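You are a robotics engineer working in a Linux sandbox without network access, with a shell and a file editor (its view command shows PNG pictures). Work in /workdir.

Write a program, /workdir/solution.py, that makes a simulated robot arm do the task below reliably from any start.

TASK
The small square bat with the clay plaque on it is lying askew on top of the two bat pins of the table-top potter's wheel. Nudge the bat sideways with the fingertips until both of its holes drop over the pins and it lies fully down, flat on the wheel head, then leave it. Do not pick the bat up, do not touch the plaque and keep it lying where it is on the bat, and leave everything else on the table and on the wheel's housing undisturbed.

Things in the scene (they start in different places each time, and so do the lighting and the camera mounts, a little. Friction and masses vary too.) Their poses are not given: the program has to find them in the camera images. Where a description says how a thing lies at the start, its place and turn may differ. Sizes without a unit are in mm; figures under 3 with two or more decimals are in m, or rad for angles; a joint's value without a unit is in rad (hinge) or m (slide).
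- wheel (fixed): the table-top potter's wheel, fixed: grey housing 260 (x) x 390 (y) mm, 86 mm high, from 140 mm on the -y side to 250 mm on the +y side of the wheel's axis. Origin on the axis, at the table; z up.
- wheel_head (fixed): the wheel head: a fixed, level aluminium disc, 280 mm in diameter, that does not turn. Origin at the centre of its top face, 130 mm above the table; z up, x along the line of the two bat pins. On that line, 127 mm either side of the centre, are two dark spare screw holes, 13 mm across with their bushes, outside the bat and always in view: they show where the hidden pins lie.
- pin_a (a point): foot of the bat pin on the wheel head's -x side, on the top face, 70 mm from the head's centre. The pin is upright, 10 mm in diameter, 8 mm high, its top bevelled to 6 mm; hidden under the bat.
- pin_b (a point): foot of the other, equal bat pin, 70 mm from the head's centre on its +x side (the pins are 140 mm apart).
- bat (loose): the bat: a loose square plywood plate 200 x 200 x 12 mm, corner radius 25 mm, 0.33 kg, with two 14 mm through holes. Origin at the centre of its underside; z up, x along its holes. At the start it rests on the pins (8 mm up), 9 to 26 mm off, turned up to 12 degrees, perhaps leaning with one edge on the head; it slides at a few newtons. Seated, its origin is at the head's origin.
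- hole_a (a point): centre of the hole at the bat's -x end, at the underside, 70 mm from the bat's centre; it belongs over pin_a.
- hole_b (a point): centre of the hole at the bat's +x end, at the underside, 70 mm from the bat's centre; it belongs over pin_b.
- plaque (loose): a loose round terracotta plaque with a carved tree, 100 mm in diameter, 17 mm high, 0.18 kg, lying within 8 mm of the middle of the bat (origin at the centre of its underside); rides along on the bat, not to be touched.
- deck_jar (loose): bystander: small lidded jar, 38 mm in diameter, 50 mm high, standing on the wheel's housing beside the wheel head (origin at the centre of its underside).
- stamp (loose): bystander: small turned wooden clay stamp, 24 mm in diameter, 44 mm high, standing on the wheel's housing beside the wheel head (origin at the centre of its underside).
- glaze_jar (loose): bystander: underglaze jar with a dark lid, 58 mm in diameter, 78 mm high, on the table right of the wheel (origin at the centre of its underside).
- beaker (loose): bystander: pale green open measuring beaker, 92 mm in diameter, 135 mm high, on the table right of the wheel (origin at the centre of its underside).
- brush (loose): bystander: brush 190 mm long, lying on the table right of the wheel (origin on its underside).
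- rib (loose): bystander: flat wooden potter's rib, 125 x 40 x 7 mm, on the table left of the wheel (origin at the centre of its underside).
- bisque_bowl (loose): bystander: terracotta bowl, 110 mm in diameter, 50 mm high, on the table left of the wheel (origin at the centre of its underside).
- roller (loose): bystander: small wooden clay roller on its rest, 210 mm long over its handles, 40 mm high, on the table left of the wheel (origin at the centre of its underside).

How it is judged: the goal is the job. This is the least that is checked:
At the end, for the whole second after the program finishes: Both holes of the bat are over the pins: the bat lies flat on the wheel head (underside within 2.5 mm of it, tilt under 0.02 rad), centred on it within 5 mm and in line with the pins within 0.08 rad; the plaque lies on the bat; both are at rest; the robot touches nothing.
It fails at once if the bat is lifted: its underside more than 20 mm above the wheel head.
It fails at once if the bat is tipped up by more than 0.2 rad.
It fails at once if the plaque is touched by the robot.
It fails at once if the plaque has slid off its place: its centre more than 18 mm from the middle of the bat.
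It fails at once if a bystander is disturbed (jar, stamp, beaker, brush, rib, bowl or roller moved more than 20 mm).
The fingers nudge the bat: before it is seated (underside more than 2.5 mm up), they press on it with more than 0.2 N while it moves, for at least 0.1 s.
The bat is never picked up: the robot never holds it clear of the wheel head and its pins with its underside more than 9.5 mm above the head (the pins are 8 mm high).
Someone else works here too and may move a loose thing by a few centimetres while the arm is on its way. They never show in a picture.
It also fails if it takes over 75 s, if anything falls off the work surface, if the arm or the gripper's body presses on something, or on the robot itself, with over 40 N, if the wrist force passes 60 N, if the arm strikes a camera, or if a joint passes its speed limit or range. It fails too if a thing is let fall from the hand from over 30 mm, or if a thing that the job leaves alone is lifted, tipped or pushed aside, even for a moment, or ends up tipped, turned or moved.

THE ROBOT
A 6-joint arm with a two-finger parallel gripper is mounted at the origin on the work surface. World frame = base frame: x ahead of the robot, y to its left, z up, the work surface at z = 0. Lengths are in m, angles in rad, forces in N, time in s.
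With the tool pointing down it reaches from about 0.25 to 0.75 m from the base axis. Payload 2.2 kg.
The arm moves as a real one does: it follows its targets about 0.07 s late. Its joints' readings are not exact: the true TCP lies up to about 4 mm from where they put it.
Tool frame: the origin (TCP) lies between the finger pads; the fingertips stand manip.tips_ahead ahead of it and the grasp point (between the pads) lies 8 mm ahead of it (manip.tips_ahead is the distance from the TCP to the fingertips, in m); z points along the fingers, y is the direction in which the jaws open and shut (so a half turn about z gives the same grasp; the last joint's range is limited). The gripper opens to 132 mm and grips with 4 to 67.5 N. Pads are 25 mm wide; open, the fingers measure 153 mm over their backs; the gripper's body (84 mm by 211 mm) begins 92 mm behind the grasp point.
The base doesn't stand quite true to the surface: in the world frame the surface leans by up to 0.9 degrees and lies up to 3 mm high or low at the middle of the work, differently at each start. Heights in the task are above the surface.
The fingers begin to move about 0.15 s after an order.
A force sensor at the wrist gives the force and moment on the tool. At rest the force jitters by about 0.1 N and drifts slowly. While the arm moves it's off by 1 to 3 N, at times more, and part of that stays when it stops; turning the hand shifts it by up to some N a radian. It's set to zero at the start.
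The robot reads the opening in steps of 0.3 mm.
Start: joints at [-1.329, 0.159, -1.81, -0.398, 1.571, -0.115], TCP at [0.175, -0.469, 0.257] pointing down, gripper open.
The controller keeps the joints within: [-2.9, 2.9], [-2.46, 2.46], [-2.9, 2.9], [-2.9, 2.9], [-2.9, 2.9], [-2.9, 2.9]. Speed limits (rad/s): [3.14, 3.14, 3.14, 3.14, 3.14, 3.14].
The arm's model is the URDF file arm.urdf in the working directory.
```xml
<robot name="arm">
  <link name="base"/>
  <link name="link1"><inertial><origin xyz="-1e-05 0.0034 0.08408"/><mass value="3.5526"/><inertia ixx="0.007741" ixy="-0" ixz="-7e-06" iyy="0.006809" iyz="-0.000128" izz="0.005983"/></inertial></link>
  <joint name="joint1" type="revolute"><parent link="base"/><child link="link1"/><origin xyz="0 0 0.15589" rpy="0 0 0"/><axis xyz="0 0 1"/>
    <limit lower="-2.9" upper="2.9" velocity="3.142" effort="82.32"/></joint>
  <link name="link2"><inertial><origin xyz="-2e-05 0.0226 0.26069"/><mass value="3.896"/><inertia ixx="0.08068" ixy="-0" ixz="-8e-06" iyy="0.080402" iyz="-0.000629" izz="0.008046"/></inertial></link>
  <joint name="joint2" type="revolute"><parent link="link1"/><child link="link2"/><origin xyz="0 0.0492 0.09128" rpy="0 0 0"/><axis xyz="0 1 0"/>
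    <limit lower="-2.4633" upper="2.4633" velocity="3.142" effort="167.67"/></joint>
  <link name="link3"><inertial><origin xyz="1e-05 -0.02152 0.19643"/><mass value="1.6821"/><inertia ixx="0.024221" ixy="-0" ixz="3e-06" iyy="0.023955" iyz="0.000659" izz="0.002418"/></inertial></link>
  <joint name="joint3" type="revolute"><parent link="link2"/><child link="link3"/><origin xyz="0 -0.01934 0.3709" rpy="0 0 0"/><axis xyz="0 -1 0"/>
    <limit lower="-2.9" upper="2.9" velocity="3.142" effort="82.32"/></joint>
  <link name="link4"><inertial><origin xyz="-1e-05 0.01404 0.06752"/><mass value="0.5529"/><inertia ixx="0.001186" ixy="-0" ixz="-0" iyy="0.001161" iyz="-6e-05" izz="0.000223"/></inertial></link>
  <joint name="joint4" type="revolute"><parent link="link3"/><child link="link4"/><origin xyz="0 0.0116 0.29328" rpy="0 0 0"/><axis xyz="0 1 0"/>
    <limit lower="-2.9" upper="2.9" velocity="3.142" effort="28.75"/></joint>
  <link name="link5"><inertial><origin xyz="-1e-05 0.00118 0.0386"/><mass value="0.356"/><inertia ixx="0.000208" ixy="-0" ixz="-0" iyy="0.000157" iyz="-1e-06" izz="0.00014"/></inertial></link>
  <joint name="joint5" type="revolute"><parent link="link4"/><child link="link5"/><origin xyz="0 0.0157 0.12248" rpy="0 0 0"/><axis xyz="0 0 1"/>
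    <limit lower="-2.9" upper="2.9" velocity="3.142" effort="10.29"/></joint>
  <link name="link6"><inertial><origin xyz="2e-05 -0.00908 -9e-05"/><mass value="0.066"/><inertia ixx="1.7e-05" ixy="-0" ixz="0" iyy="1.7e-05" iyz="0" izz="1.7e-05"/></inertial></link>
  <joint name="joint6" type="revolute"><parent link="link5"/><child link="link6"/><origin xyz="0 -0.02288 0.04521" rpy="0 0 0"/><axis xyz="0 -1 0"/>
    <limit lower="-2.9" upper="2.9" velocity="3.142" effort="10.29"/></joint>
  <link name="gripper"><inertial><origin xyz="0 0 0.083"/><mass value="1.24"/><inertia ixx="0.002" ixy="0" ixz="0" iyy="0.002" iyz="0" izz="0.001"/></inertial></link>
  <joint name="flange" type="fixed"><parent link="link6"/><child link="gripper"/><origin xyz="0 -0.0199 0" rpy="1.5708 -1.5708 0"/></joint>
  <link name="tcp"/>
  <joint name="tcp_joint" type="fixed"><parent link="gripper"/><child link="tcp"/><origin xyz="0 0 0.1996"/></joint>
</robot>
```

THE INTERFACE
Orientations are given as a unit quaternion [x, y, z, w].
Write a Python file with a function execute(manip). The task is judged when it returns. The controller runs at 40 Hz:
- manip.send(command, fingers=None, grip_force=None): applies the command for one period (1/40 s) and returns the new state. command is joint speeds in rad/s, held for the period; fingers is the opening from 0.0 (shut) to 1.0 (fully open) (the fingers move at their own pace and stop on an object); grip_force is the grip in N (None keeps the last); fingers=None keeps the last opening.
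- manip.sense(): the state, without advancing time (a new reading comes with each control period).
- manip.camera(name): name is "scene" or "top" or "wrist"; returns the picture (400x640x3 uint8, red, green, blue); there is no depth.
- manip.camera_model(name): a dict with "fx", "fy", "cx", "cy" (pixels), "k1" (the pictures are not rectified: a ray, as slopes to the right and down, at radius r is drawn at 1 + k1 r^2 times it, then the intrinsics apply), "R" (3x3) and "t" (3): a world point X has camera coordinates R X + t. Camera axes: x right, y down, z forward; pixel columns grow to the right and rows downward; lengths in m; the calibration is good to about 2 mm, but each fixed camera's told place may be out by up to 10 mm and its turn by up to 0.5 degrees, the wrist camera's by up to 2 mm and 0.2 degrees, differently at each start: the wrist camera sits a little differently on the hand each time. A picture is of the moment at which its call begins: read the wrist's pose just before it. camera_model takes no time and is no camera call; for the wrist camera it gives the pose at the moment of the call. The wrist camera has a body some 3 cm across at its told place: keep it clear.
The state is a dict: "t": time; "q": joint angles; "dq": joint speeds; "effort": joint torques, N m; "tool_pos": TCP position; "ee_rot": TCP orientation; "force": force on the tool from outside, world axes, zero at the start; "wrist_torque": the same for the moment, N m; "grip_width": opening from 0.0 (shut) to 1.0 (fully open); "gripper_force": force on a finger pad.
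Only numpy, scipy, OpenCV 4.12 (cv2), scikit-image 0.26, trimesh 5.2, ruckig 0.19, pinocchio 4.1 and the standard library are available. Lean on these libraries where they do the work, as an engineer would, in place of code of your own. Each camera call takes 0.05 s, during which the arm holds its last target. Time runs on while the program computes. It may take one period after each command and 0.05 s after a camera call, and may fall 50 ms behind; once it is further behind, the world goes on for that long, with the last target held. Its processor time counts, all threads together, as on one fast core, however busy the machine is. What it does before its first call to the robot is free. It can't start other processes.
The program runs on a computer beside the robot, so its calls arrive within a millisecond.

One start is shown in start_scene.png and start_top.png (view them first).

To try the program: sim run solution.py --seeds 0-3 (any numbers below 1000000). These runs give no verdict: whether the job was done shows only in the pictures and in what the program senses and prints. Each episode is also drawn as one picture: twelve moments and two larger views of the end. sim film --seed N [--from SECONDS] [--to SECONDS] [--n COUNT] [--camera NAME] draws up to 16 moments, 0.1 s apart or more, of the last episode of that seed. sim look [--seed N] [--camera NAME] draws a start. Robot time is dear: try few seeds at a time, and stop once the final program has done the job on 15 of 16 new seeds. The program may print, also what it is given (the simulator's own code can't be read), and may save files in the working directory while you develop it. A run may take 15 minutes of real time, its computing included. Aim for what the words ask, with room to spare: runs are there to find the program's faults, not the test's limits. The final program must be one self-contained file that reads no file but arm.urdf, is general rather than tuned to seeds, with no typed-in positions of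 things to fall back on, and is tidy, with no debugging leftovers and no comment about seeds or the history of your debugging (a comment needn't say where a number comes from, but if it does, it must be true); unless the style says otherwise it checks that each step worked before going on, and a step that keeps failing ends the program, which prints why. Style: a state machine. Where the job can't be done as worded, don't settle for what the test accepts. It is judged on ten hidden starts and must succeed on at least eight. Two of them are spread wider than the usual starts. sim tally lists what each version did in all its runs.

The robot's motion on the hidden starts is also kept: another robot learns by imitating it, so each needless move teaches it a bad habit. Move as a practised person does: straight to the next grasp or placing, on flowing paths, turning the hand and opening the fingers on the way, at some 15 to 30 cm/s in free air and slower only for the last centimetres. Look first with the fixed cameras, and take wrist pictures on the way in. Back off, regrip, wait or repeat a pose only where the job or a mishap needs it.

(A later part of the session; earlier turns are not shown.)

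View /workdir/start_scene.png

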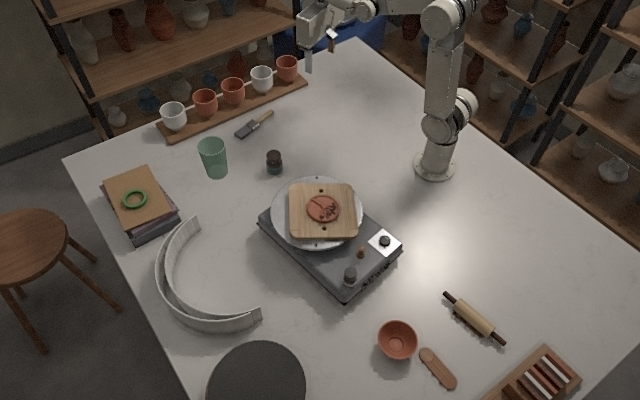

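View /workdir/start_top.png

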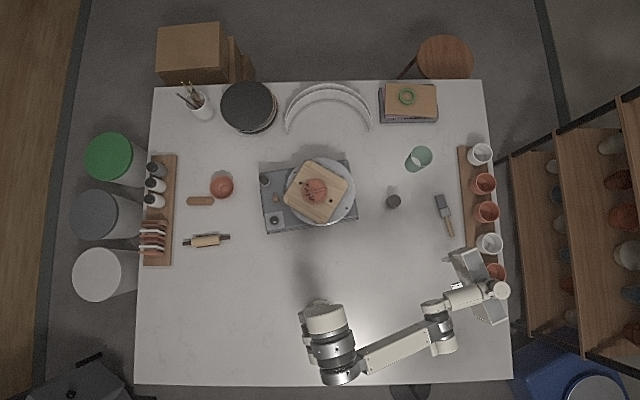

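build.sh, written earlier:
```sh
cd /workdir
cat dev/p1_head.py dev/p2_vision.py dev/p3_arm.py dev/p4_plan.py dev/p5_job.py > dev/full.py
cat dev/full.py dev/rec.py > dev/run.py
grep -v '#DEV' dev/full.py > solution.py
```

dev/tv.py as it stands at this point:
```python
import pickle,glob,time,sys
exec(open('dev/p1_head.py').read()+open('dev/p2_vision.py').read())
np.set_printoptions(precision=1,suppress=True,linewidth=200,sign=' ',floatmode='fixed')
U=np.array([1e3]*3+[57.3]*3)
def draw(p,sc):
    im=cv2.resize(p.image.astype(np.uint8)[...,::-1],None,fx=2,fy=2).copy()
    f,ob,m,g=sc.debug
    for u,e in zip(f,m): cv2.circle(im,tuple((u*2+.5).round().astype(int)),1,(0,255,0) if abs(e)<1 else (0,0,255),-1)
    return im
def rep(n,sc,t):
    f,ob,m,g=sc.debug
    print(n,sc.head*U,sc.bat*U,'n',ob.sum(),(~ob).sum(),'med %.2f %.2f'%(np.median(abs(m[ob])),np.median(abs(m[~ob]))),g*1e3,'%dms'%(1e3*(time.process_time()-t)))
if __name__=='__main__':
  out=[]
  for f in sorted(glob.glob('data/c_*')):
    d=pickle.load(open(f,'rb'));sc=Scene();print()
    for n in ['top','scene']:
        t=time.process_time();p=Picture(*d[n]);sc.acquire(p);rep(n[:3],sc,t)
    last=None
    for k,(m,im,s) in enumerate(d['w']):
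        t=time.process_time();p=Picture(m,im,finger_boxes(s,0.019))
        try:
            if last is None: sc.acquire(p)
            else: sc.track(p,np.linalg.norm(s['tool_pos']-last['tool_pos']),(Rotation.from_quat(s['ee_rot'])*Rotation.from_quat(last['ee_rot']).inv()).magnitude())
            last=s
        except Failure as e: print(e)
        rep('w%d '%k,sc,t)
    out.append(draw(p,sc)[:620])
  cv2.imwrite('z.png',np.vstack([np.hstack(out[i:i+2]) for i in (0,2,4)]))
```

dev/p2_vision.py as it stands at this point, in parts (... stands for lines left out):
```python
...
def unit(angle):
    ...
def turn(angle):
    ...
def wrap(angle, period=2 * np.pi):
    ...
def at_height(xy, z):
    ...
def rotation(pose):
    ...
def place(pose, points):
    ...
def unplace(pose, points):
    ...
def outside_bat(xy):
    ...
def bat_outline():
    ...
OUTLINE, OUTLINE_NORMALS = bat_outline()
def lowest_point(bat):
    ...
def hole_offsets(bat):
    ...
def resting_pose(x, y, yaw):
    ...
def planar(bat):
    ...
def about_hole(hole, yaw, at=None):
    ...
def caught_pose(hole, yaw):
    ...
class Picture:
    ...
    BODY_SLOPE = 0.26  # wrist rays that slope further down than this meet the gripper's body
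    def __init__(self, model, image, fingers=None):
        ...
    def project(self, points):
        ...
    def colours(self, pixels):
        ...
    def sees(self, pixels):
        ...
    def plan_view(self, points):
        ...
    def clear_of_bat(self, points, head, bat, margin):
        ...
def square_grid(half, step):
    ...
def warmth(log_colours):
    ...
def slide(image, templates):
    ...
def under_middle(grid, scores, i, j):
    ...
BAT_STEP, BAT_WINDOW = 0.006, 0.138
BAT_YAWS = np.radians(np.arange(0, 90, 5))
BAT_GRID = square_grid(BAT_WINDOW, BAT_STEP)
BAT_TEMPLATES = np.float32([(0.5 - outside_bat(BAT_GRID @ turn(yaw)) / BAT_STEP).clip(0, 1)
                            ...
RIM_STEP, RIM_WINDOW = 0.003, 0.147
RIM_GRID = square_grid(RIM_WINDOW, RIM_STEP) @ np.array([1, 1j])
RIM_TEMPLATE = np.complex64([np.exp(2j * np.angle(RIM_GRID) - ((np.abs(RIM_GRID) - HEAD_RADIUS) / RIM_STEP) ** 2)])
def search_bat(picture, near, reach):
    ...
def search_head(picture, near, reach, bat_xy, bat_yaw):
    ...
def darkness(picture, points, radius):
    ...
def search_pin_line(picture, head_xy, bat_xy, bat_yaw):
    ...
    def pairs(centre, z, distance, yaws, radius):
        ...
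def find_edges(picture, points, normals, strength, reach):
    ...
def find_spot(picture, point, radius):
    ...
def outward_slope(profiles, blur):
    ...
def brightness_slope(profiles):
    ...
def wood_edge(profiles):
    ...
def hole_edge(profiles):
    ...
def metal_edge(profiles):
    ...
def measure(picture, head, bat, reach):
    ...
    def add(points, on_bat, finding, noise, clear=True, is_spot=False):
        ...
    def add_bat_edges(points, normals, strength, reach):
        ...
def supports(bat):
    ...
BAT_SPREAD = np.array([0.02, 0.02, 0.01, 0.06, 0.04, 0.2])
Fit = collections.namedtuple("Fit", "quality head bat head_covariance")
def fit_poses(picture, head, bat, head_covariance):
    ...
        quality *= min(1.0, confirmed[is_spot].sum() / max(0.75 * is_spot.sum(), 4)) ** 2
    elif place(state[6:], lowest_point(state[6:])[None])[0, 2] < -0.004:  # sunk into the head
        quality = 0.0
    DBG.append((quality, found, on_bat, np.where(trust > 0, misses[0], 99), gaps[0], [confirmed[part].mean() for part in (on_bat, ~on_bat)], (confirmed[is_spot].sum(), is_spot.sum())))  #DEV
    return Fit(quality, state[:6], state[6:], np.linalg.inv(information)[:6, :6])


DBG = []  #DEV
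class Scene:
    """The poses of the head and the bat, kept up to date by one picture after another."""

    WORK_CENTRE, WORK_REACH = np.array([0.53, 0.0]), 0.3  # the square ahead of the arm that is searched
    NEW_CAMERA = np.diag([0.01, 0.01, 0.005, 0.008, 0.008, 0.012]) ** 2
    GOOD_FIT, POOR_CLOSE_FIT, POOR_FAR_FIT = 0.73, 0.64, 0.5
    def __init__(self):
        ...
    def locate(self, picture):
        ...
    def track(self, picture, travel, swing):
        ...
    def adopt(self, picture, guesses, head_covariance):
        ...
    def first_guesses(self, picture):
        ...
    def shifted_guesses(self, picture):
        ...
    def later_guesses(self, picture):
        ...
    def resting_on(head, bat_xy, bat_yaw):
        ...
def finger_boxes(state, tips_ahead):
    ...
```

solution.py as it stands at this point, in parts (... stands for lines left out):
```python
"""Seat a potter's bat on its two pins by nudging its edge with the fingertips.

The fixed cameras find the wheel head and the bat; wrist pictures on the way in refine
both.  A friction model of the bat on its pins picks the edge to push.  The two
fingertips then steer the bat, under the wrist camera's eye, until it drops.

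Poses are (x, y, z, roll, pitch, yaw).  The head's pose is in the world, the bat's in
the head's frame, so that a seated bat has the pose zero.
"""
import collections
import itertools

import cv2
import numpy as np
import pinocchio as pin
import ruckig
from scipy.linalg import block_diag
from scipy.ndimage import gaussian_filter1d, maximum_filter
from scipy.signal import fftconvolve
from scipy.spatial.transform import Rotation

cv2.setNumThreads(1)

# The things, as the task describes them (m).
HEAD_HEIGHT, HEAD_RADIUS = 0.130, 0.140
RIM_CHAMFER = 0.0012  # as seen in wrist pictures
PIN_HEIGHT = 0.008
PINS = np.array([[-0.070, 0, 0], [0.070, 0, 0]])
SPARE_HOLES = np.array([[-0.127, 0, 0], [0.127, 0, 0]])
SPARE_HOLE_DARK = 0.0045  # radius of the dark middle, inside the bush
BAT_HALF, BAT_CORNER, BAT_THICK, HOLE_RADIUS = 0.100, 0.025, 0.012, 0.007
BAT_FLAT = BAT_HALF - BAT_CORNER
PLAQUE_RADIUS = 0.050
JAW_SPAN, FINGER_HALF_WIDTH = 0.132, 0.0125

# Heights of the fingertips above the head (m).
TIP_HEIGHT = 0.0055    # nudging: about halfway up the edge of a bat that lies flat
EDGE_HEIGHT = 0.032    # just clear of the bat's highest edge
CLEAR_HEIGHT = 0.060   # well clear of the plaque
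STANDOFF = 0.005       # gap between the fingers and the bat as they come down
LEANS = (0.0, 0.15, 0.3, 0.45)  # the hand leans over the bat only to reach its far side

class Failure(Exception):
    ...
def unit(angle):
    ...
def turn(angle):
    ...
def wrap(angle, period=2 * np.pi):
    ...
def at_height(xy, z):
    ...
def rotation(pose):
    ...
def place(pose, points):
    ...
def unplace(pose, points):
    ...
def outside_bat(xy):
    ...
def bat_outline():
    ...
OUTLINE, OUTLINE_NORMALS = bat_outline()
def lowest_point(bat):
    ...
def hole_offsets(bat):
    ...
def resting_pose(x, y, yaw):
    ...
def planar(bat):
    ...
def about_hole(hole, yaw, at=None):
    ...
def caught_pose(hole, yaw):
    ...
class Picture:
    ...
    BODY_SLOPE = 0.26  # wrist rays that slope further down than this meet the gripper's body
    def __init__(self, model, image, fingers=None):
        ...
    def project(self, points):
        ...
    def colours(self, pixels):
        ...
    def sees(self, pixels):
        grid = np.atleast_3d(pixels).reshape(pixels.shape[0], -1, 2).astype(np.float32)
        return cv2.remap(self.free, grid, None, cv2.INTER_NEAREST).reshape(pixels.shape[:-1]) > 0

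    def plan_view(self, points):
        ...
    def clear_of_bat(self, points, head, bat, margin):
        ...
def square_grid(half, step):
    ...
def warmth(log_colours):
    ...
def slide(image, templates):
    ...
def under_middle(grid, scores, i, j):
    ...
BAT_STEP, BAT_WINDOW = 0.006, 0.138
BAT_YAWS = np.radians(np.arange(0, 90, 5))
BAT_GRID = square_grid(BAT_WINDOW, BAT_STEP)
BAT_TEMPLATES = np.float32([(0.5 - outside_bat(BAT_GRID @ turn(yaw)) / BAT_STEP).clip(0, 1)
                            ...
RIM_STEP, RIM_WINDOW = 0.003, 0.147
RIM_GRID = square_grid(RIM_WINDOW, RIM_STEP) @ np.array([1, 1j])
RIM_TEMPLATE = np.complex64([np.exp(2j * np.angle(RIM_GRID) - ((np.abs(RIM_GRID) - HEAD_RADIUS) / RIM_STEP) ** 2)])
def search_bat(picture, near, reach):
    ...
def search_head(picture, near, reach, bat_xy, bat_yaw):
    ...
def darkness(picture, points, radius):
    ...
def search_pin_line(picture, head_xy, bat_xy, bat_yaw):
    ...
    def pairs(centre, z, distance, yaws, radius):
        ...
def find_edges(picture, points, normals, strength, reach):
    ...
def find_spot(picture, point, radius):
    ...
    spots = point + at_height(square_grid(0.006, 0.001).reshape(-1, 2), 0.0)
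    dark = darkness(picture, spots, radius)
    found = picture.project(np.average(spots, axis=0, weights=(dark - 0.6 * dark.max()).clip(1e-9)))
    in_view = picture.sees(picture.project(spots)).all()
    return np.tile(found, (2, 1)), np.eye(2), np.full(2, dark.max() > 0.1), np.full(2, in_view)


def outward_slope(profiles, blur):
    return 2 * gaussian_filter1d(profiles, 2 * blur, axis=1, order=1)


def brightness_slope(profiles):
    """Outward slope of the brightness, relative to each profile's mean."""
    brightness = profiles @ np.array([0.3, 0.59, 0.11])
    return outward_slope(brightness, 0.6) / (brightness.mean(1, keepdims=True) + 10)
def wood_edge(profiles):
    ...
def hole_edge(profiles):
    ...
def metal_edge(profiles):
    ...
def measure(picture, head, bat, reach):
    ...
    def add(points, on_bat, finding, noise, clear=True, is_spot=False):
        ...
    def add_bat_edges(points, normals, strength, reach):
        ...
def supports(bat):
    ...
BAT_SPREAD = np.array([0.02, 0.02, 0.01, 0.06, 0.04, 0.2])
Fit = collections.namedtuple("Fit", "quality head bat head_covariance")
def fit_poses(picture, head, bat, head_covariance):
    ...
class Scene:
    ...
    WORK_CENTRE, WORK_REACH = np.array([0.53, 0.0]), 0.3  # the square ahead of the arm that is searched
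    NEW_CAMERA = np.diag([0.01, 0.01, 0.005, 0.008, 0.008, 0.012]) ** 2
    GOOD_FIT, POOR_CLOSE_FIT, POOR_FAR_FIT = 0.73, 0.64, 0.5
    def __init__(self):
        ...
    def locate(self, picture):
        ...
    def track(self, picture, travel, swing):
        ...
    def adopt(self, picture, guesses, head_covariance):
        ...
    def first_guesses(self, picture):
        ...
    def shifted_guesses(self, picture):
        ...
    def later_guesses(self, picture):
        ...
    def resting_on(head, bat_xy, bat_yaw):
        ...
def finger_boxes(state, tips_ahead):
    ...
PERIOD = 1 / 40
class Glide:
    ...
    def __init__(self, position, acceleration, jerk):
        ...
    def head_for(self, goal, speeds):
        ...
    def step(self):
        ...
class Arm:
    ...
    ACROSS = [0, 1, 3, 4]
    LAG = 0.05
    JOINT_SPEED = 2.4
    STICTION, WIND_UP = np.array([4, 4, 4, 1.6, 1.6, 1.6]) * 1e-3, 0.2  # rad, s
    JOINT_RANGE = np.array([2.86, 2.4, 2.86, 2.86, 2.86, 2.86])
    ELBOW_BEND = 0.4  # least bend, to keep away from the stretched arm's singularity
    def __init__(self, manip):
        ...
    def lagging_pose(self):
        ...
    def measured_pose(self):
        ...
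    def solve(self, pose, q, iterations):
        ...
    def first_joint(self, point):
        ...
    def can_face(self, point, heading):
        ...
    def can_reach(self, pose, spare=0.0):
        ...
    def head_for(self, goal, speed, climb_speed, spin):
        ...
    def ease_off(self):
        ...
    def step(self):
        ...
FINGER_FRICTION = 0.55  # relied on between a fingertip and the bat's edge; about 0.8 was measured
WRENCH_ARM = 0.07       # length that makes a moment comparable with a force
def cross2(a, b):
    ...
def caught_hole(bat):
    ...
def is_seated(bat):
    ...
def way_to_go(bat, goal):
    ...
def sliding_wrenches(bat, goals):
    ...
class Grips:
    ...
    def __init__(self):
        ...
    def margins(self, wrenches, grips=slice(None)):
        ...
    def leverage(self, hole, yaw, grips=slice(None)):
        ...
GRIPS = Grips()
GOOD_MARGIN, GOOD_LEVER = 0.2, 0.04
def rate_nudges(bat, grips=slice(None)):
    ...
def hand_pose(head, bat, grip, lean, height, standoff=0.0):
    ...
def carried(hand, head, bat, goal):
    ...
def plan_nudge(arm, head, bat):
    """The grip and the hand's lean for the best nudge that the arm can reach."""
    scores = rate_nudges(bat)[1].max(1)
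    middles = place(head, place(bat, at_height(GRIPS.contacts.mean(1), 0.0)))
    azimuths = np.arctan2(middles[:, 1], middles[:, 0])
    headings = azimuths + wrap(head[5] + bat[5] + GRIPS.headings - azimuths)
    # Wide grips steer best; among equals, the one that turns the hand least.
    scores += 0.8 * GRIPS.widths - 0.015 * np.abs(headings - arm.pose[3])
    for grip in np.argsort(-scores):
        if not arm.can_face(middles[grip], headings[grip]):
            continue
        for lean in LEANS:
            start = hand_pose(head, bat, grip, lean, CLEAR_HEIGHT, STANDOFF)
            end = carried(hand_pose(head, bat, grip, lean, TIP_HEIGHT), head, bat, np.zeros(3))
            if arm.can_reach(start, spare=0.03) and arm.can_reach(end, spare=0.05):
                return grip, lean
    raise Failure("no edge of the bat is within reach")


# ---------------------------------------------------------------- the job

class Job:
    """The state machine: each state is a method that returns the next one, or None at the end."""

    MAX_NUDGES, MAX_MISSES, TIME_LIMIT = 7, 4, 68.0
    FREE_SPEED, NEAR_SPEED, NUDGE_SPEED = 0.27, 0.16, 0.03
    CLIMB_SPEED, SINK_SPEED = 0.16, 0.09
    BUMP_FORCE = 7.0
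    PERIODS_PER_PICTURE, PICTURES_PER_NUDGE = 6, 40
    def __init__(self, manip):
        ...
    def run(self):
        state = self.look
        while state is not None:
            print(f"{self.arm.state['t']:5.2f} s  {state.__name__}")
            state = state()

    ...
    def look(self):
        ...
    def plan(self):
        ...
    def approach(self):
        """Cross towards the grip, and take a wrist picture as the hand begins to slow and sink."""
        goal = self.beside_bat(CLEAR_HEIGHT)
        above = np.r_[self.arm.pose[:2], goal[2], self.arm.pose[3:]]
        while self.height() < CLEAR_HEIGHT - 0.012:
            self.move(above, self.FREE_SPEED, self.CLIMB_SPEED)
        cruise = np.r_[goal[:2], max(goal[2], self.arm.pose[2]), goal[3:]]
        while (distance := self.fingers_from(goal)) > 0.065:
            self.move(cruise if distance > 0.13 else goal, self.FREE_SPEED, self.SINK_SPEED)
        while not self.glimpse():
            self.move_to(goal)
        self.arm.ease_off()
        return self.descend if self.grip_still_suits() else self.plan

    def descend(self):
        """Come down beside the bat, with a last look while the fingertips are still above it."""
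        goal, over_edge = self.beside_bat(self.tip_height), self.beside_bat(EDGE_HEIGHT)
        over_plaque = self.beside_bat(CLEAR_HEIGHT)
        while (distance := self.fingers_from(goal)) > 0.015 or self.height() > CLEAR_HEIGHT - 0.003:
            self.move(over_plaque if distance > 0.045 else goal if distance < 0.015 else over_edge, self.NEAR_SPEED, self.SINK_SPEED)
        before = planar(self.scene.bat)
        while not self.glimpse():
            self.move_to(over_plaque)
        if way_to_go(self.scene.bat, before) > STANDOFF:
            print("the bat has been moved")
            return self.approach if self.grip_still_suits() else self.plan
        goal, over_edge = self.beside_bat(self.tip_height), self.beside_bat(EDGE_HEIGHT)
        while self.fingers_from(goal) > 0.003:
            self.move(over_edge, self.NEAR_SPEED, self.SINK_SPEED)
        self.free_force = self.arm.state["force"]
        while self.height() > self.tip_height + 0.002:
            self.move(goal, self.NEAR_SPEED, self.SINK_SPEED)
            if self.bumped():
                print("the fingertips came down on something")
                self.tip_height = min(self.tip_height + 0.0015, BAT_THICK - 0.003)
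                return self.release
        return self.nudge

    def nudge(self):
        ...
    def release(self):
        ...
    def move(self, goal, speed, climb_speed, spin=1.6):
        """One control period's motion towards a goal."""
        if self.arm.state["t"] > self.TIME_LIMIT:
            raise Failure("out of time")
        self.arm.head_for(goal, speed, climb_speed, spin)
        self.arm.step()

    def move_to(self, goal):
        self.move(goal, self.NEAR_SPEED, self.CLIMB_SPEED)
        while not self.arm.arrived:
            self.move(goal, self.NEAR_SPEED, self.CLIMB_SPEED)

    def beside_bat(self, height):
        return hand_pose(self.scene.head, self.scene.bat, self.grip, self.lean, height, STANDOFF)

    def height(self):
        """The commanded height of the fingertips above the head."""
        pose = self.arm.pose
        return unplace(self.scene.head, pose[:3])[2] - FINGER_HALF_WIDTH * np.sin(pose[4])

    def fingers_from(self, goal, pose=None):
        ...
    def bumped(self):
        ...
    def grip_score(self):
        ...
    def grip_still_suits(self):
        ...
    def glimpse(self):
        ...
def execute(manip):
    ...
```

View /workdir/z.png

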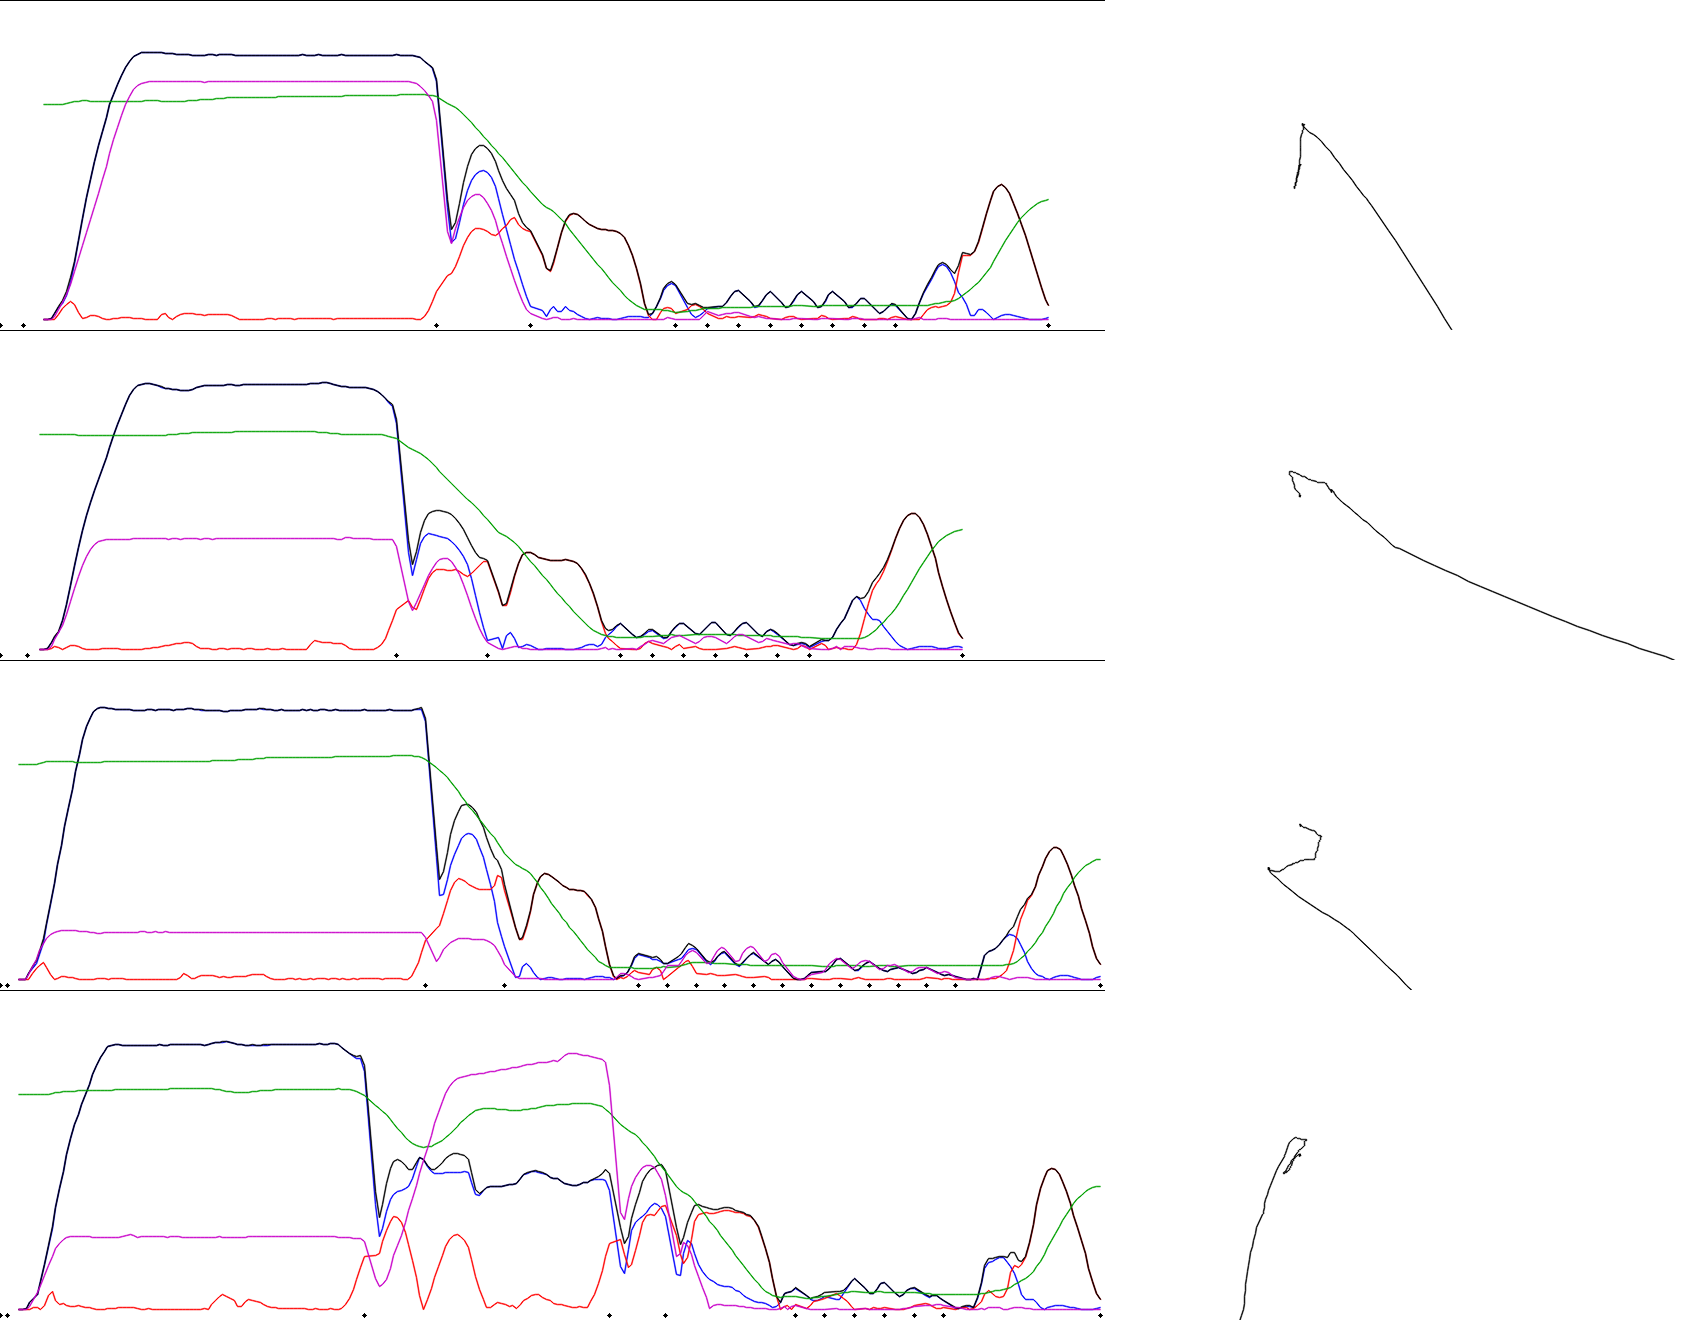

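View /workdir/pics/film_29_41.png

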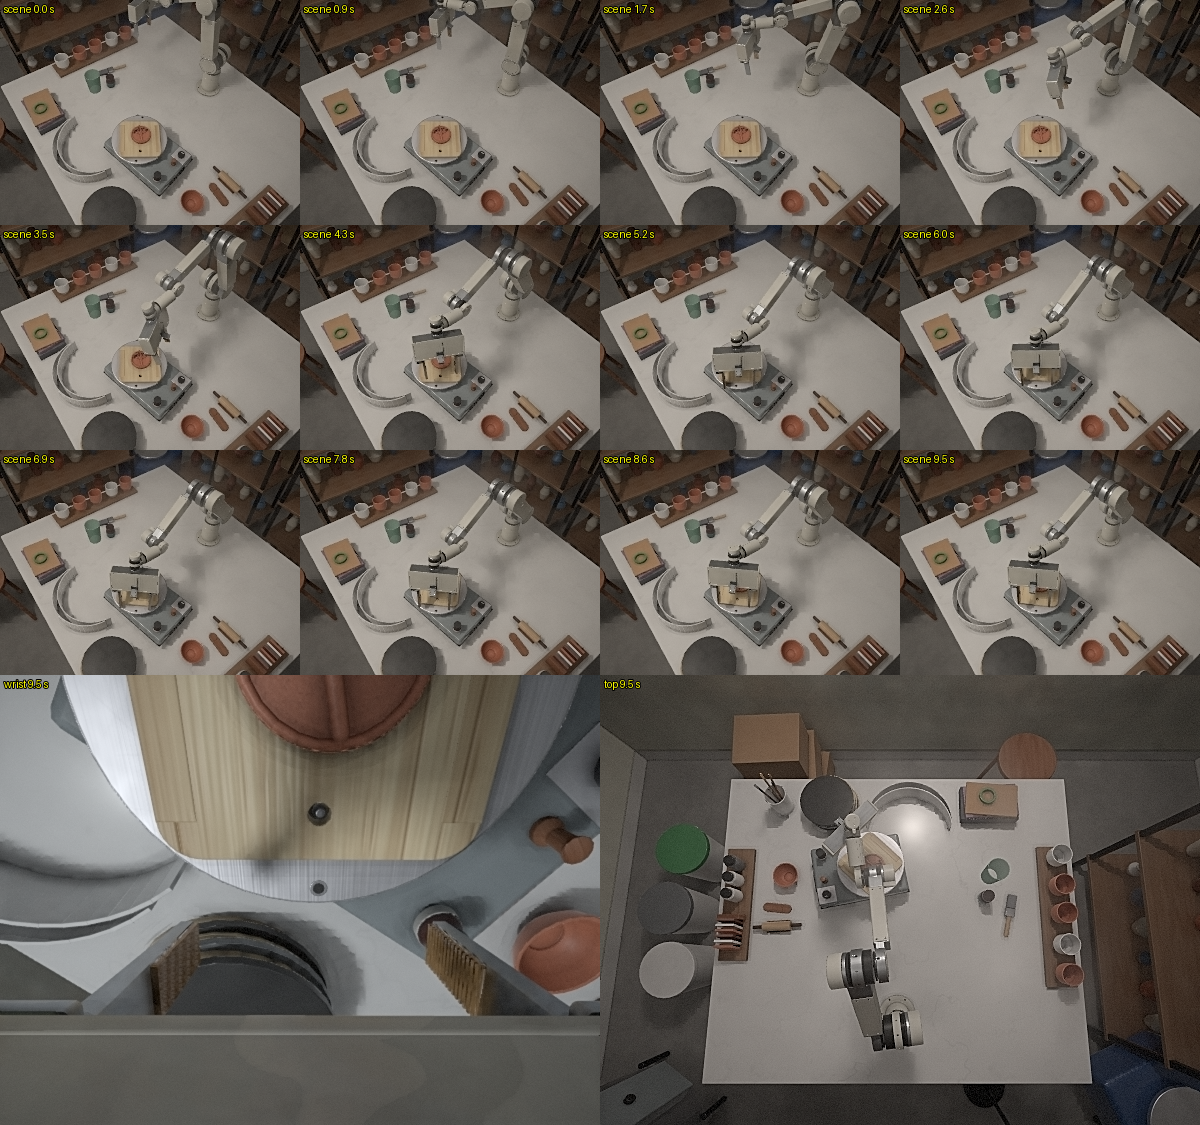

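```bash
cd /workdir; python3 - <<'E'
s=open('dev/p5_job.py').read()
s=s.replace('''        cruise = np.r_[goal[:2], max(goal[2], self.arm.pose[2]), goal[3:]]
''','''        cruise = goal.copy()
        if self.pictured_from is None:  # coming in over the table, stay high
            cruise[2] = max(goal[2], self.arm.pose[2])
''')
s=s.replace('''            self.move(over_plaque if distance > 0.045 else goal if distance < 0.015 else over_edge, self.NEAR_SPEED, self.SINK_SPEED)
''','''            lowest_safe = over_plaque if distance > 0.045 else over_edge if distance > 0.015 else goal
            self.move(lowest_safe, self.NEAR_SPEED, self.SINK_SPEED)
''')
s=s.replace("{self.arm.state['t']:5.2f}","{self.manip.sense()['t']:5.2f}")
s=s.replace('''    FREE_SPEED, NEAR_SPEED, NUDGE_SPEED = 0.27, 0.16, 0.03
    CLIMB_SPEED, SINK_SPEED = 0.16, 0.09
    BUMP_FORCE = 7.0
''','''    FREE_SPEED, NEAR_SPEED, NUDGE_SPEED = 0.27, 0.16, 0.03  # m/s
    CLIMB_SPEED, SINK_SPEED = 0.16, 0.09
    BUMP_FORCE = 7.0  # N, well above what slides the bat
''')
s=s.replace('''    def move_to(self, goal):
''','''    def move_to(self, goal):
        """Go to a goal and stop there."""
''')
s=s.replace('''    def beside_bat(self, height):
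''','''    def beside_bat(self, height):
        """The hand's pose just short of the chosen grip, at some height above the head."""
''')
open('dev/p5_job.py','w').write(s)
s=open('dev/p1_head.py').read()
a=s.index("# The things");b=s.index("# Heights of")
s=s[:a]+'''# Sizes given in the task (m).
HEAD_HEIGHT, HEAD_RADIUS = 0.130, 0.140
PIN_HEIGHT = 0.008
PINS = np.array([[-0.070, 0, 0], [0.070, 0, 0]])  # also where the holes lie in the bat
SPARE_HOLES = np.array([[-0.127, 0, 0], [0.127, 0, 0]])
BAT_HALF, BAT_CORNER, BAT_THICK, HOLE_RADIUS = 0.100, 0.025, 0.012, 0.007
BAT_FLAT = BAT_HALF - BAT_CORNER
PLAQUE_RADIUS = 0.050
JAW_SPAN, FINGER_HALF_WIDTH = 0.132, 0.0125

# Sizes estimated from wrist pictures (m).
RIM_CHAMFER = 0.0012
SPARE_HOLE_DARK = 0.0045  # radius of the dark middle, inside the bush

'''+s[b:]
s=s.replace('''both.  A friction model of the bat on its pins picks the edge to push.  The two
fingertips then steer the bat, under the wrist camera's eye, until it drops.
''','''both.  A friction model of the bat on its pins picks a "grip": two points of its edge
for the open fingertips to push against (the jaws never close on it).  The fingertips
then steer the bat, under the wrist camera's eye, until it drops over both pins.

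States: look -> plan -> approach -> descend -> nudge -> release, and back to plan if the
bat is not yet seated.
''')
open('dev/p1_head.py','w').write(s)
s=open('dev/p2_vision.py').read()
s=s.replace('''def outward_slope(profiles, blur):
''','''def outward_slope(profiles, blur):
    """Slope per pixel of profiles sampled every half pixel."""
''')
s=s.replace("grid = np.atleast_3d(pixels).reshape(pixels.shape[0], -1, 2)","grid = pixels.reshape(len(pixels), -1, 2)")
open('dev/p2_vision.py','w').write(s)
E
sed -i 's/^DBG = \[\]  #DEV$/DBG = []  #DEV/' dev/p2_vision.py; sh dev/build.sh; sed -n 340,670p solution.py; awk 'length>120' solution.py; grep -n -i "dbg\|debug\|seed" solution.py; OMP_NUM_THREADS=1 python3 dev/kin.py 3 | tail -8
```

```bash
cd /workdir; sim run solution.py --seeds 5000-5007
```

```text

    Returns the points, which are the bat's, which are dark spots, the pixels found, the
    directions measured along, and each measurement's weight (zero where nothing was found)."""
    to_head = rotation(head)
    to_bat = to_head @ rotation(bat)
    parts = []

    def add(points, on_bat, finding, noise, clear=True, is_spot=False):
        found, across, good, in_view = finding
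        columns = points, np.full(len(points), on_bat), np.full(len(points), is_spot), found, across, good / noise
        parts.append([column[in_view & clear] for column in columns])

    def add_bat_edges(points, normals, strength, reach):
        world = place(head, place(bat, points))
        add(points, True, find_edges(picture, world, at_height(normals, 0.0) @ to_bat.T, strength, reach), 1.0)

    # The bat's silhouette is its lower edge where the camera sees its side.
    eye = unplace(bat, unplace(head, picture.eye))
    side_hidden = ((eye[:2] - OUTLINE) * OUTLINE_NORMALS).sum(1) < 0
    add_bat_edges(np.c_[OUTLINE, BAT_THICK * side_hidden], OUTLINE_NORMALS, wood_edge, reach)
    if not picture.is_close:
        for hole in PINS + [0, 0, BAT_THICK - 0.002]:
            spot = find_spot(picture, place(head, place(bat, hole[None]))[0], HOLE_RADIUS)
            add(np.tile(hole, (2, 1)), True, spot, 0.15, is_spot=True)
    elif reach <= 6:
        ring = np.tile(unit(np.arange(12) * np.pi / 6), (2, 1))
        add_bat_edges(np.repeat(PINS, 12, axis=0) + at_height(HOLE_RADIUS * ring, BAT_THICK), ring, hole_edge, 3)

    radial = at_height(unit(np.linspace(0, 2 * np.pi, 150, endpoint=False)), 0.0)
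    rim = (HEAD_RADIUS - RIM_CHAMFER / 2) * radial - [0, 0, RIM_CHAMFER / 2]
    edges = find_edges(picture, place(head, rim), radial @ to_head.T, metal_edge, min(reach, 6))
    add(rim, False, edges, 1.5, picture.clear_of_bat(rim, head, bat, 0.003))
    for hole in SPARE_HOLES[picture.clear_of_bat(SPARE_HOLES, head, bat, 0.004)]:
        spot = find_spot(picture, place(head, hole[None])[0], SPARE_HOLE_DARK)
        add(np.tile(hole, (2, 1)), False, spot, 0.3, is_spot=True)
    return [np.concatenate(column) for column in zip(*parts)]


def supports(bat):
    """Points of the bat's underside that must be resting on something, and their heights."""
    on_pin = np.linalg.norm(hole_offsets(bat)[:, :2], axis=1) > HOLE_RADIUS
    points = unplace(bat, PINS[on_pin] + [0, 0, PIN_HEIGHT]) * [1, 1, 0]
    heights = np.full(len(points), PIN_HEIGHT)
    if on_pin.all() and abs(bat[1]) > 0.008:  # too far over to balance on the pins
        return np.vstack([points, lowest_point(bat)]), np.r_[heights, 0.0]
    return points, heights


BAT_SPREAD = np.array([0.02, 0.02, 0.01, 0.06, 0.04, 0.2])
Fit = collections.namedtuple("Fit", "quality head bat head_covariance")


def fit_poses(picture, head, bat, head_covariance):
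    """Robust Gauss-Newton fit of both poses, looking for the edges in ever narrower bands.

    The quality is the share of the bat's or of the head's edges, whichever is less, that
    the picture confirms."""
    prior = np.r_[head, bat]
    prior_weight = block_diag(np.linalg.inv(head_covariance), np.diag(BAT_SPREAD ** -2.0))
    probes = np.vstack([np.zeros(12), 1e-5 * np.eye(12)])
    state = prior.copy()
    for reach in (16, 6, 3) if picture.is_close else (3, 2):
        points, on_bat, is_spot, found, across, trust = measure(picture, state[:6], state[6:], reach)
        feet, heights = supports(state[6:])
        for _ in range(3):
            states = state + probes
            in_head = np.where(on_bat[:, None], place(states[:, 6:], points), points)
            misses = ((picture.project(place(states[:, :6], in_head)) - found) * across).sum(-1)
            gaps = place(states[:, 6:], feet)[..., 2] - heights
            errors = np.hstack([misses * trust, gaps / 0.0004])
            jacobian = (errors[1:] - errors[0]) / 1e-5
            weighted = jacobian / (1 + (np.r_[misses[0] / 0.2, gaps[0] / 0.0004] / reach) ** 2)
            information = weighted @ jacobian.T + prior_weight
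            state -= np.linalg.solve(information, weighted @ errors[0] + prior_weight @ (state - prior))
    chamfer_blur = np.where(on_bat, 0.0, 0.5 * picture.is_close)
    confirmed = (np.abs(misses[0]) < 1.0 + chamfer_blur) & (trust > 0)
    quality = min(confirmed[part].sum() / max(part.sum(), 25) for part in (on_bat, ~on_bat))
    if not picture.is_close:  # from afar, only the holes tell which way the pins lie
        quality *= min(1.0, confirmed[is_spot].sum() / max(0.75 * is_spot.sum(), 4)) ** 2
    elif place(state[6:], lowest_point(state[6:])[None])[0, 2] < -0.004:  # sunk into the head
        quality = 0.0
    return Fit(quality, state[:6], state[6:], np.linalg.inv(information)[:6, :6])


class Scene:
    """The poses of the head and the bat, kept up to date by one picture after another."""

    WORK_CENTRE, WORK_REACH = np.array([0.53, 0.0]), 0.3  # the square ahead of the arm that is searched
    NEW_CAMERA = np.diag([0.01, 0.01, 0.005, 0.008, 0.008, 0.012]) ** 2
    GOOD_FIT, POOR_CLOSE_FIT, POOR_FAR_FIT = 0.73, 0.64, 0.5

    def __init__(self):
        self.head = self.bat = self.head_covariance = None

    def locate(self, picture):
        """Update from a camera not used before, whose calibration errs in its own way."""
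        self.adopt(picture, self.first_guesses(picture) if self.head is None else self.shifted_guesses(picture),
                   self.NEW_CAMERA)

    def track(self, picture, travel, swing):
        """Update from the wrist camera, after the hand has gone `travel` m and turned `swing` rad."""
        drift = np.repeat([0.0003 + 0.015 * travel + 0.002 * swing, 0.0003 + 0.003 * swing], 3)
        self.adopt(picture, self.later_guesses(picture), self.head_covariance + np.diag(drift ** 2))

    def adopt(self, picture, guesses, head_covariance):
        """Fit one guess after another until one is good; a later guess must be clearly better."""
        best = None
        for head, bat in guesses:
            fit = fit_poses(picture, head, bat, head_covariance)
            if best is None or fit.quality > best.quality + 0.08:
                best = fit
            if best.quality > self.GOOD_FIT:
                break
        if best.quality < (self.POOR_CLOSE_FIT if picture.is_close else self.POOR_FAR_FIT):
            raise Failure("the bat and the head do not fit the picture")
        _, self.head, self.bat, self.head_covariance = best

    def first_guesses(self, picture):
        bat_xy, bat_yaw = search_bat(picture, self.WORK_CENTRE, self.WORK_REACH)
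        for head_xy in search_head(picture, bat_xy, 0.054, bat_xy, bat_yaw):
            for head_yaw in search_pin_line(picture, head_xy, bat_xy, bat_yaw):
                head = np.r_[head_xy, HEAD_HEIGHT, 0, 0, head_yaw]
                yield head, self.resting_on(head, bat_xy, bat_yaw)

    def shifted_guesses(self, picture):
        """The bat lies on the head as before; or else it has been moved."""
        bat_xy, bat_yaw = search_bat(picture, self.head[:2], 0.084)
        level = [HEAD_HEIGHT, 0, 0, self.head[5]]
        head_xy = bat_xy - turn(self.head[5]) @ self.bat[:2]
        if np.linalg.norm(head_xy - self.head[:2]) < 0.035:
            yield np.r_[head_xy, level], resting_pose(*planar(self.bat))
        for head_xy in search_head(picture, self.head[:2], 0.03, bat_xy, bat_yaw):
            head = np.r_[head_xy, level]
            yield head, self.resting_on(head, bat_xy, bat_yaw)

    def later_guesses(self, picture):
        """The bat is near where it was; or has dropped over one pin or both; or has been moved."""
        yield self.head, self.bat
        near_pin = np.linalg.norm(hole_offsets(self.bat)[:, :2], axis=1) < 0.012
        if near_pin.all():
            yield self.head, np.zeros(6)
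        for hole in np.flatnonzero(near_pin):
            yield self.head, caught_pose(hole, self.bat[5])
        yield self.head, self.resting_on(self.head, *search_bat(picture, self.head[:2], 0.066))

    @staticmethod
    def resting_on(head, bat_xy, bat_yaw):
        return resting_pose(*(bat_xy - head[:2]) @ turn(head[5]), wrap(bat_yaw - head[5], np.pi / 2))


def finger_boxes(state, tips_ahead):
    """World corners of a generous box round each finger."""
    gap = state["grip_width"] * JAW_SPAN / 2
    corners = np.array([[x, y, z] for x in (-0.016, 0.016)
                        for z, back in ((tips_ahead + 0.002, 0.014), (-0.08, 0.024))
                        for y in (gap - 0.004, gap + back)])
    tool = Rotation.from_quat(state["ee_rot"])
    return [tool.apply(corners * [1, side, 1]) + state["tool_pos"] for side in (-1, 1)]


# ---------------------------------------------------------------- the arm

PERIOD = 1 / 40


class Glide:
    """Jerk-limited motion of some coordinates to a goal, which they all reach together."""

    def __init__(self, position, acceleration, jerk):
        count = len(position)
        self.generator = ruckig.Ruckig(count, PERIOD)
        self.now, self.next = ruckig.InputParameter(count), ruckig.OutputParameter(count)
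        self.now.current_position = position
        self.now.max_acceleration, self.now.max_jerk = acceleration, jerk

    def head_for(self, goal, speeds):
        self.now.target_position, self.now.max_velocity = goal, speeds

    def step(self):
        """Advance by one period, and say whether the goal is reached."""
        result = self.generator.update(self.now, self.next)
        self.next.pass_to_input(self.now)
        return result == ruckig.Result.Finished


class Arm:
    """Moves the hand smoothly to goals that may change on the way.

    A hand pose is (x, y, z, heading, lean): the point between the fingertips, the
    direction that the camera's side of the hand faces, and its lean that way."""

    ACROSS = [0, 1, 3, 4]
    LAG = 0.05
    JOINT_SPEED = 2.4
    STICTION, WIND_UP = np.array([4, 4, 4, 1.6, 1.6, 1.6]) * 1e-3, 0.2  # rad, s
    JOINT_RANGE = np.array([2.86, 2.4, 2.86, 2.86, 2.86, 2.86])
    ELBOW_BEND = 0.4  # least bend, to keep away from the stretched arm's singularity

    def __init__(self, manip):
        self.model = pin.buildModelFromUrdf("arm.urdf")
        self.data = self.model.createData()
        self.tcp = self.model.getFrameId("tcp")
        self.manip, self.tips_ahead = manip, manip.tips_ahead
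        self.state = manip.sense()
        self.q = np.array(self.state["q"])
        self.side_offset = cross2(unit(self.q[0]), self.state["tool_pos"][:2])
        self.opening = self.order = None
        self.sense, self.lead = np.zeros(6), np.zeros(6)
        self.pose, self.velocity = self.measured_pose(), np.zeros(5)  # as commanded
        self.across = Glide(self.pose[self.ACROSS], [0.5, 0.5, 3.5, 2.0], [4.0, 4.0, 25.0, 15.0])
        self.up = Glide(self.pose[2:3], [0.5], [4.0])
        self.arrived = True

    def lagging_pose(self):
        """The pose commanded a moment ago, which the arm is passing through now."""
        return self.pose - self.LAG * self.velocity

    def measured_pose(self):
        axes = Rotation.from_quat(self.state["ee_rot"]).as_matrix()
        q = self.state["q"]
        heading = q[0] - q[5] + wrap(np.arctan2(axes[0, 1], -axes[1, 1]) - q[0] + q[5])
        return np.r_[self.state["tool_pos"] + self.tips_ahead * axes[:, 2], heading, -np.arcsin(axes[2, 0])]

    def solve(self, pose, q, iterations):
        """Joint angles for a hand pose, starting from q, and the error that remains."""
        axes = pin.rpy.rpyToMatrix(np.pi, pose[4], pose[3])
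        position = pose[:3] - self.tips_ahead * axes[:, 2]
        for _ in range(iterations):
            jacobian = pin.computeFrameJacobian(self.model, self.data, q, self.tcp, pin.LOCAL_WORLD_ALIGNED)
            now = pin.updateFramePlacement(self.model, self.data, self.tcp)
            error = np.r_[position - now.translation, pin.log3(axes @ now.rotation.T)]
            if np.abs(error).max() < 1e-6:
                break
            change = np.linalg.solve(jacobian.T @ jacobian + 1e-5 * np.eye(6), jacobian.T @ error)
            q = q + change / max(1, np.abs(change).max() / 0.3)
        return q, np.abs(error).max()

    def first_joint(self, point):
        return np.arctan2(point[1], point[0]) - np.arcsin(self.side_offset / np.hypot(point[0], point[1]))

    def can_face(self, point, heading):
        """A quick test of the last joint's range."""
        return abs(self.first_joint(point) - heading) < self.JOINT_RANGE[5] - 0.03

    def can_reach(self, pose, spare=0.0):
        """Whether the arm reaches a pose with `spare` rad left in every joint."""
        base = self.first_joint(pose)
        q, error = self.solve(pose, np.array([base, 0.6, -1.3, -0.3, np.pi / 2, base - pose[3]]), 10)
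        return error < 1e-4 and q[2] < -self.ELBOW_BEND - 2 * spare and (np.abs(q) + spare < self.JOINT_RANGE).all()

    def head_for(self, goal, speed, climb_speed, spin):
        """Go straight across to the goal at `speed`, while the height changes at its own pace."""
        order = [*goal, speed, climb_speed, spin]
        if order == self.order:
            return
        self.order = order
        way = np.abs(goal[:2] - self.pose[:2]) + 1e-4
        share = np.maximum(way / np.linalg.norm(way), 0.3)
        self.across.head_for(goal[self.ACROSS], [*(speed * share), spin, 0.5])
        self.up.head_for(goal[2:3], [climb_speed])

    def ease_off(self):
        """Go on at the lower speed that a picture's pause has left the arm with."""
        now = self.across.now
        now.current_velocity = 0.55 * np.array(now.current_velocity)
        now.current_acceleration = np.zeros(4)

    def step(self):
        """One control period."""
        self.arrived = all([self.across.step(), self.up.step()])
        pose = np.insert(self.across.now.current_position, 2, self.up.now.current_position)
        self.pose, self.velocity = pose, (pose - self.pose) / PERIOD
        q, error = self.solve(self.pose, self.q, 6)
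        if error > 0.002 or (np.abs(q) > self.JOINT_RANGE + 0.03).any():
            raise Failure("the hand's path leaves the arm's reach")
        change = q - self.q
        change /= max(1, np.abs(change).max() / (self.JOINT_SPEED * PERIOD))
        self.q = self.q + change

        # A joint that turns back would stick until its servo has wound up: lead it for that long.
        sense = np.clip(self.sense + change / 0.0005, -1, 1)
        lead = self.lead * np.exp(-PERIOD / self.WIND_UP) + self.STICTION * (sense - self.sense)
        speeds = (change + lead - self.lead) / PERIOD
        self.sense, self.lead = sense, lead
        self.state = self.manip.send(speeds, fingers=self.opening)


# ---------------------------------------------------------------- planning a nudge

FINGER_FRICTION = 0.55  # relied on between a fingertip and the bat's edge; about 0.8 was measured
WRENCH_ARM = 0.07       # length that makes a moment comparable with a force


def cross2(a, b):
    return a[..., 0] * b[..., 1] - a[..., 1] * b[..., 0]


def caught_hole(bat):
    """The hole that has dropped furthest over its pin, or None if neither has."""
    offsets = hole_offsets(bat)
    dropped = (np.linalg.norm(offsets[:, :2], axis=1) < 0.005) & (offsets[:, 2] < 0.6 * PIN_HEIGHT)
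    return int(np.argmin(offsets[:, 2] + ~dropped)) if dropped.any() else None


def is_seated(bat):
    offsets = hole_offsets(bat)
    return (np.abs(offsets[:, 2]).max() < PIN_HEIGHT / 2 and np.abs(bat[3:5]).max() < 0.025
            and np.linalg.norm(offsets[:, :2], axis=1).max() < 0.0045)


def way_to_go(bat, goal):
    """How far the farther hole has to travel to a planar goal."""
    moves = goal[:2] - bat[:2] + PINS[:, :2] @ (turn(goal[2]) - turn(bat[5])).T
    return np.linalg.norm(moves, axis=1).max()


def sliding_wrenches(bat, goals):
    """Unit wrenches, in the bat's frame, that slide it towards each planar goal against friction."""
    lean_share = 0.5 * abs(bat[1]) / (BAT_HALF + abs(bat[1]))
    feet = np.vstack([(PINS[:, :2] - bat[:2]) @ turn(bat[5]), lowest_point(bat)[:2]])
    loads = np.r_[(1 - lean_share) * (0.5 + 0.25 * bat[0] / PINS[:, 0]).clip(0.1, 0.9), lean_share]
    moves = goals - planar(bat)
    slides = (moves[:, :2] @ turn(bat[5]))[:, None] + moves[:, 2, None, None] * feet[:, ::-1] * [-1, 1]
    forces = loads[:, None] * slides / (np.linalg.norm(slides, axis=-1, keepdims=True) + 1e-9)
    wrenches = np.c_[forces.sum(1), cross2(feet, forces).sum(1) / WRENCH_ARM]
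    return wrenches / (np.linalg.norm(wrenches, axis=1, keepdims=True) + 1e-9)


class Grips:
    """Every way to set both fingertips against the bat: on one edge, or either side of a corner."""

multi 2 [660.8 117.4 -64.3] [  5.6  -8.3 -13.4] 9.0
[[ 4.32  0.55  1.83 -1.81  0.00  1.00  3.97]
 [ 4.55  0.57  1.86 -1.81  0.00  1.00  4.00]
 [ 5.81  0.87  2.21 -1.62  0.00  1.00  4.79]
 [ 6.60  1.19  2.68 -0.70  0.01  1.00  5.02]
 [ 7.41  1.34  2.81 -0.52  0.30  1.00  6.18]
 [ 8.95  1.42  2.85 -0.44  0.45  2.00  7.79]]
```

```text
seed 5000: ran (21.31 s, 0.08 s of it while the program computed)
  peaks (forces smoothed over 0.04 s; joint_speed as a share of its limit): {'wrist_N': 2.99, 'joint_speed': 0.23}
  printed:
     0.00 s  look
     0.18 s  plan
     0.18 s  approach
     2.36 s  descend
     3.58 s  nudge
    wrist camera: the bat and the head do not fit the picture
     5.13 s  release
     6.16 s  plan
     6.16 s  approach
     6.21 s  descend
     7.28 s  nudge
    wrist camera: the bat and the head do not fit the picture
     7.63 s  release
     8.63 s  plan
     8.63 s  approach
     8.68 s  descend
     9.51 s  nudge
    wrist camera: the bat and the head do not fit the picture
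     9.86 s  release
    10.86 s  plan
    10.86 s  approach
    10.91 s  descend
    11.73 s  nudge
    wrist camera: the bat and the head do not fit the picture
    12.08 s  release
    13.08 s  plan
    13.08 s  approach
    13.13 s  descend
    13.96 s  nudge
    wrist camera: the bat and the head do not fit the picture
    14.31 s  release
    15.31 s  plan
    15.31 s  approach
    15.36 s  descend
    16.18 s  nudge
    wrist camera: the bat and the head do not fit the picture
    16.73 s  release
    17.78 s  plan
    17.78 s  approach
    17.83 s  descend
    18.66 s  nudge
    wrist camera: the bat and the head do not fit the picture
    19.01 s  release
    20.01 s  plan
    stopped: the bat is still not seated after 7 tries
seed 5001: ran (9.06 s, 0.06 s of it while the program computed)
  peaks (forces smoothed over 0.04 s; joint_speed as a share of its limit): {'wrist_N': 3.11, 'joint_speed': 0.4}
  printed:
     0.00 s  look
     0.16 s  plan
     0.16 s  approach
     2.76 s  descend
     3.98 s  nudge
     6.73 s  release
    the bat is seated on both pins
seed 5002: ran (8.37 s, 0.09 s of it while the program computed)
  peaks (forces smoothed over 0.04 s; joint_speed as a share of its limit): {'wrist_N': 3.31, 'joint_speed': 0.35}
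  printed:
     0.00 s  look
     0.19 s  plan
     0.19 s  approach
     3.04 s  descend
     4.24 s  nudge
     5.99 s  release
    the bat is seated on both pins
seed 5003: ran (7.53 s, 0.08 s of it while the program computed)
  peaks (forces smoothed over 0.04 s; joint_speed as a share of its limit): {'wrist_N': 3.39, 'joint_speed': 0.26}
  printed:
     0.00 s  look
     0.18 s  plan
     0.18 s  approach
     2.68 s  descend
     3.86 s  nudge
     5.21 s  release
    the bat is seated on both pins
seed 5004: ran (12.82 s)
  peaks (forces smoothed over 0.04 s; joint_speed as a share of its limit): {'wrist_N': 7.05, 'joint_speed': 0.34}
  printed:
     0.00 s  look
     0.10 s  plan
     0.10 s  approach
     2.52 s  descend
     3.73 s  nudge
    this grip takes the bat no further
     7.67 s  release
     8.68 s  plan
     8.68 s  approach
     8.72 s  descend
     9.55 s  nudge
    the bat resists
    10.55 s  release
    the bat is seated on both pins
seed 5005: ran (7.5 s)
  peaks (forces smoothed over 0.04 s; joint_speed as a share of its limit): {'wrist_N': 3.15, 'joint_speed': 0.21}
  printed:
     0.00 s  look
     0.10 s  plan
     0.10 s  approach
     2.45 s  descend
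     3.65 s  nudge
     5.20 s  release
    the bat is seated on both pins
seed 5006: ran (7.79 s, 0.09 s of it while the program computed)
  peaks (forces smoothed over 0.04 s; joint_speed as a share of its limit): {'wrist_N': 2.72, 'joint_speed': 0.42}
  printed:
     0.00 s  look
     0.19 s  plan
     0.19 s  approach
     2.54 s  descend
     3.69 s  nudge
     5.44 s  release
    the bat is seated on both pins
seed 5007: ran (6.67 s)
  peaks (forces smoothed over 0.04 s; joint_speed as a share of its limit): {'wrist_N': 3.22, 'joint_speed': 0.21}
  printed:
     0.00 s  look
     0.10 s  plan
     0.10 s  approach
     1.68 s  descend
     2.83 s  nudge
     4.38 s  release
    the bat is seated on both pins
seed 5000 drawn, picture: /workdir/pics/film_37_5000.png
seed 5001 drawn, picture: /workdir/pics/film_37_5001.png
seed 5002 drawn, picture: /workdir/pics/film_37_5002.png
seed 5003 drawn, picture: /workdir/pics/film_37_5003.png
seed 5004 drawn, picture: /workdir/pics/film_37_5004.png
seed 5005 drawn, picture: /workdir/pics/film_37_5005.png
seed 5006 drawn, picture: /workdir/pics/film_37_5006.png
seed 5007 drawn, picture: /workdir/pics/film_37_5007.png
8 run
```

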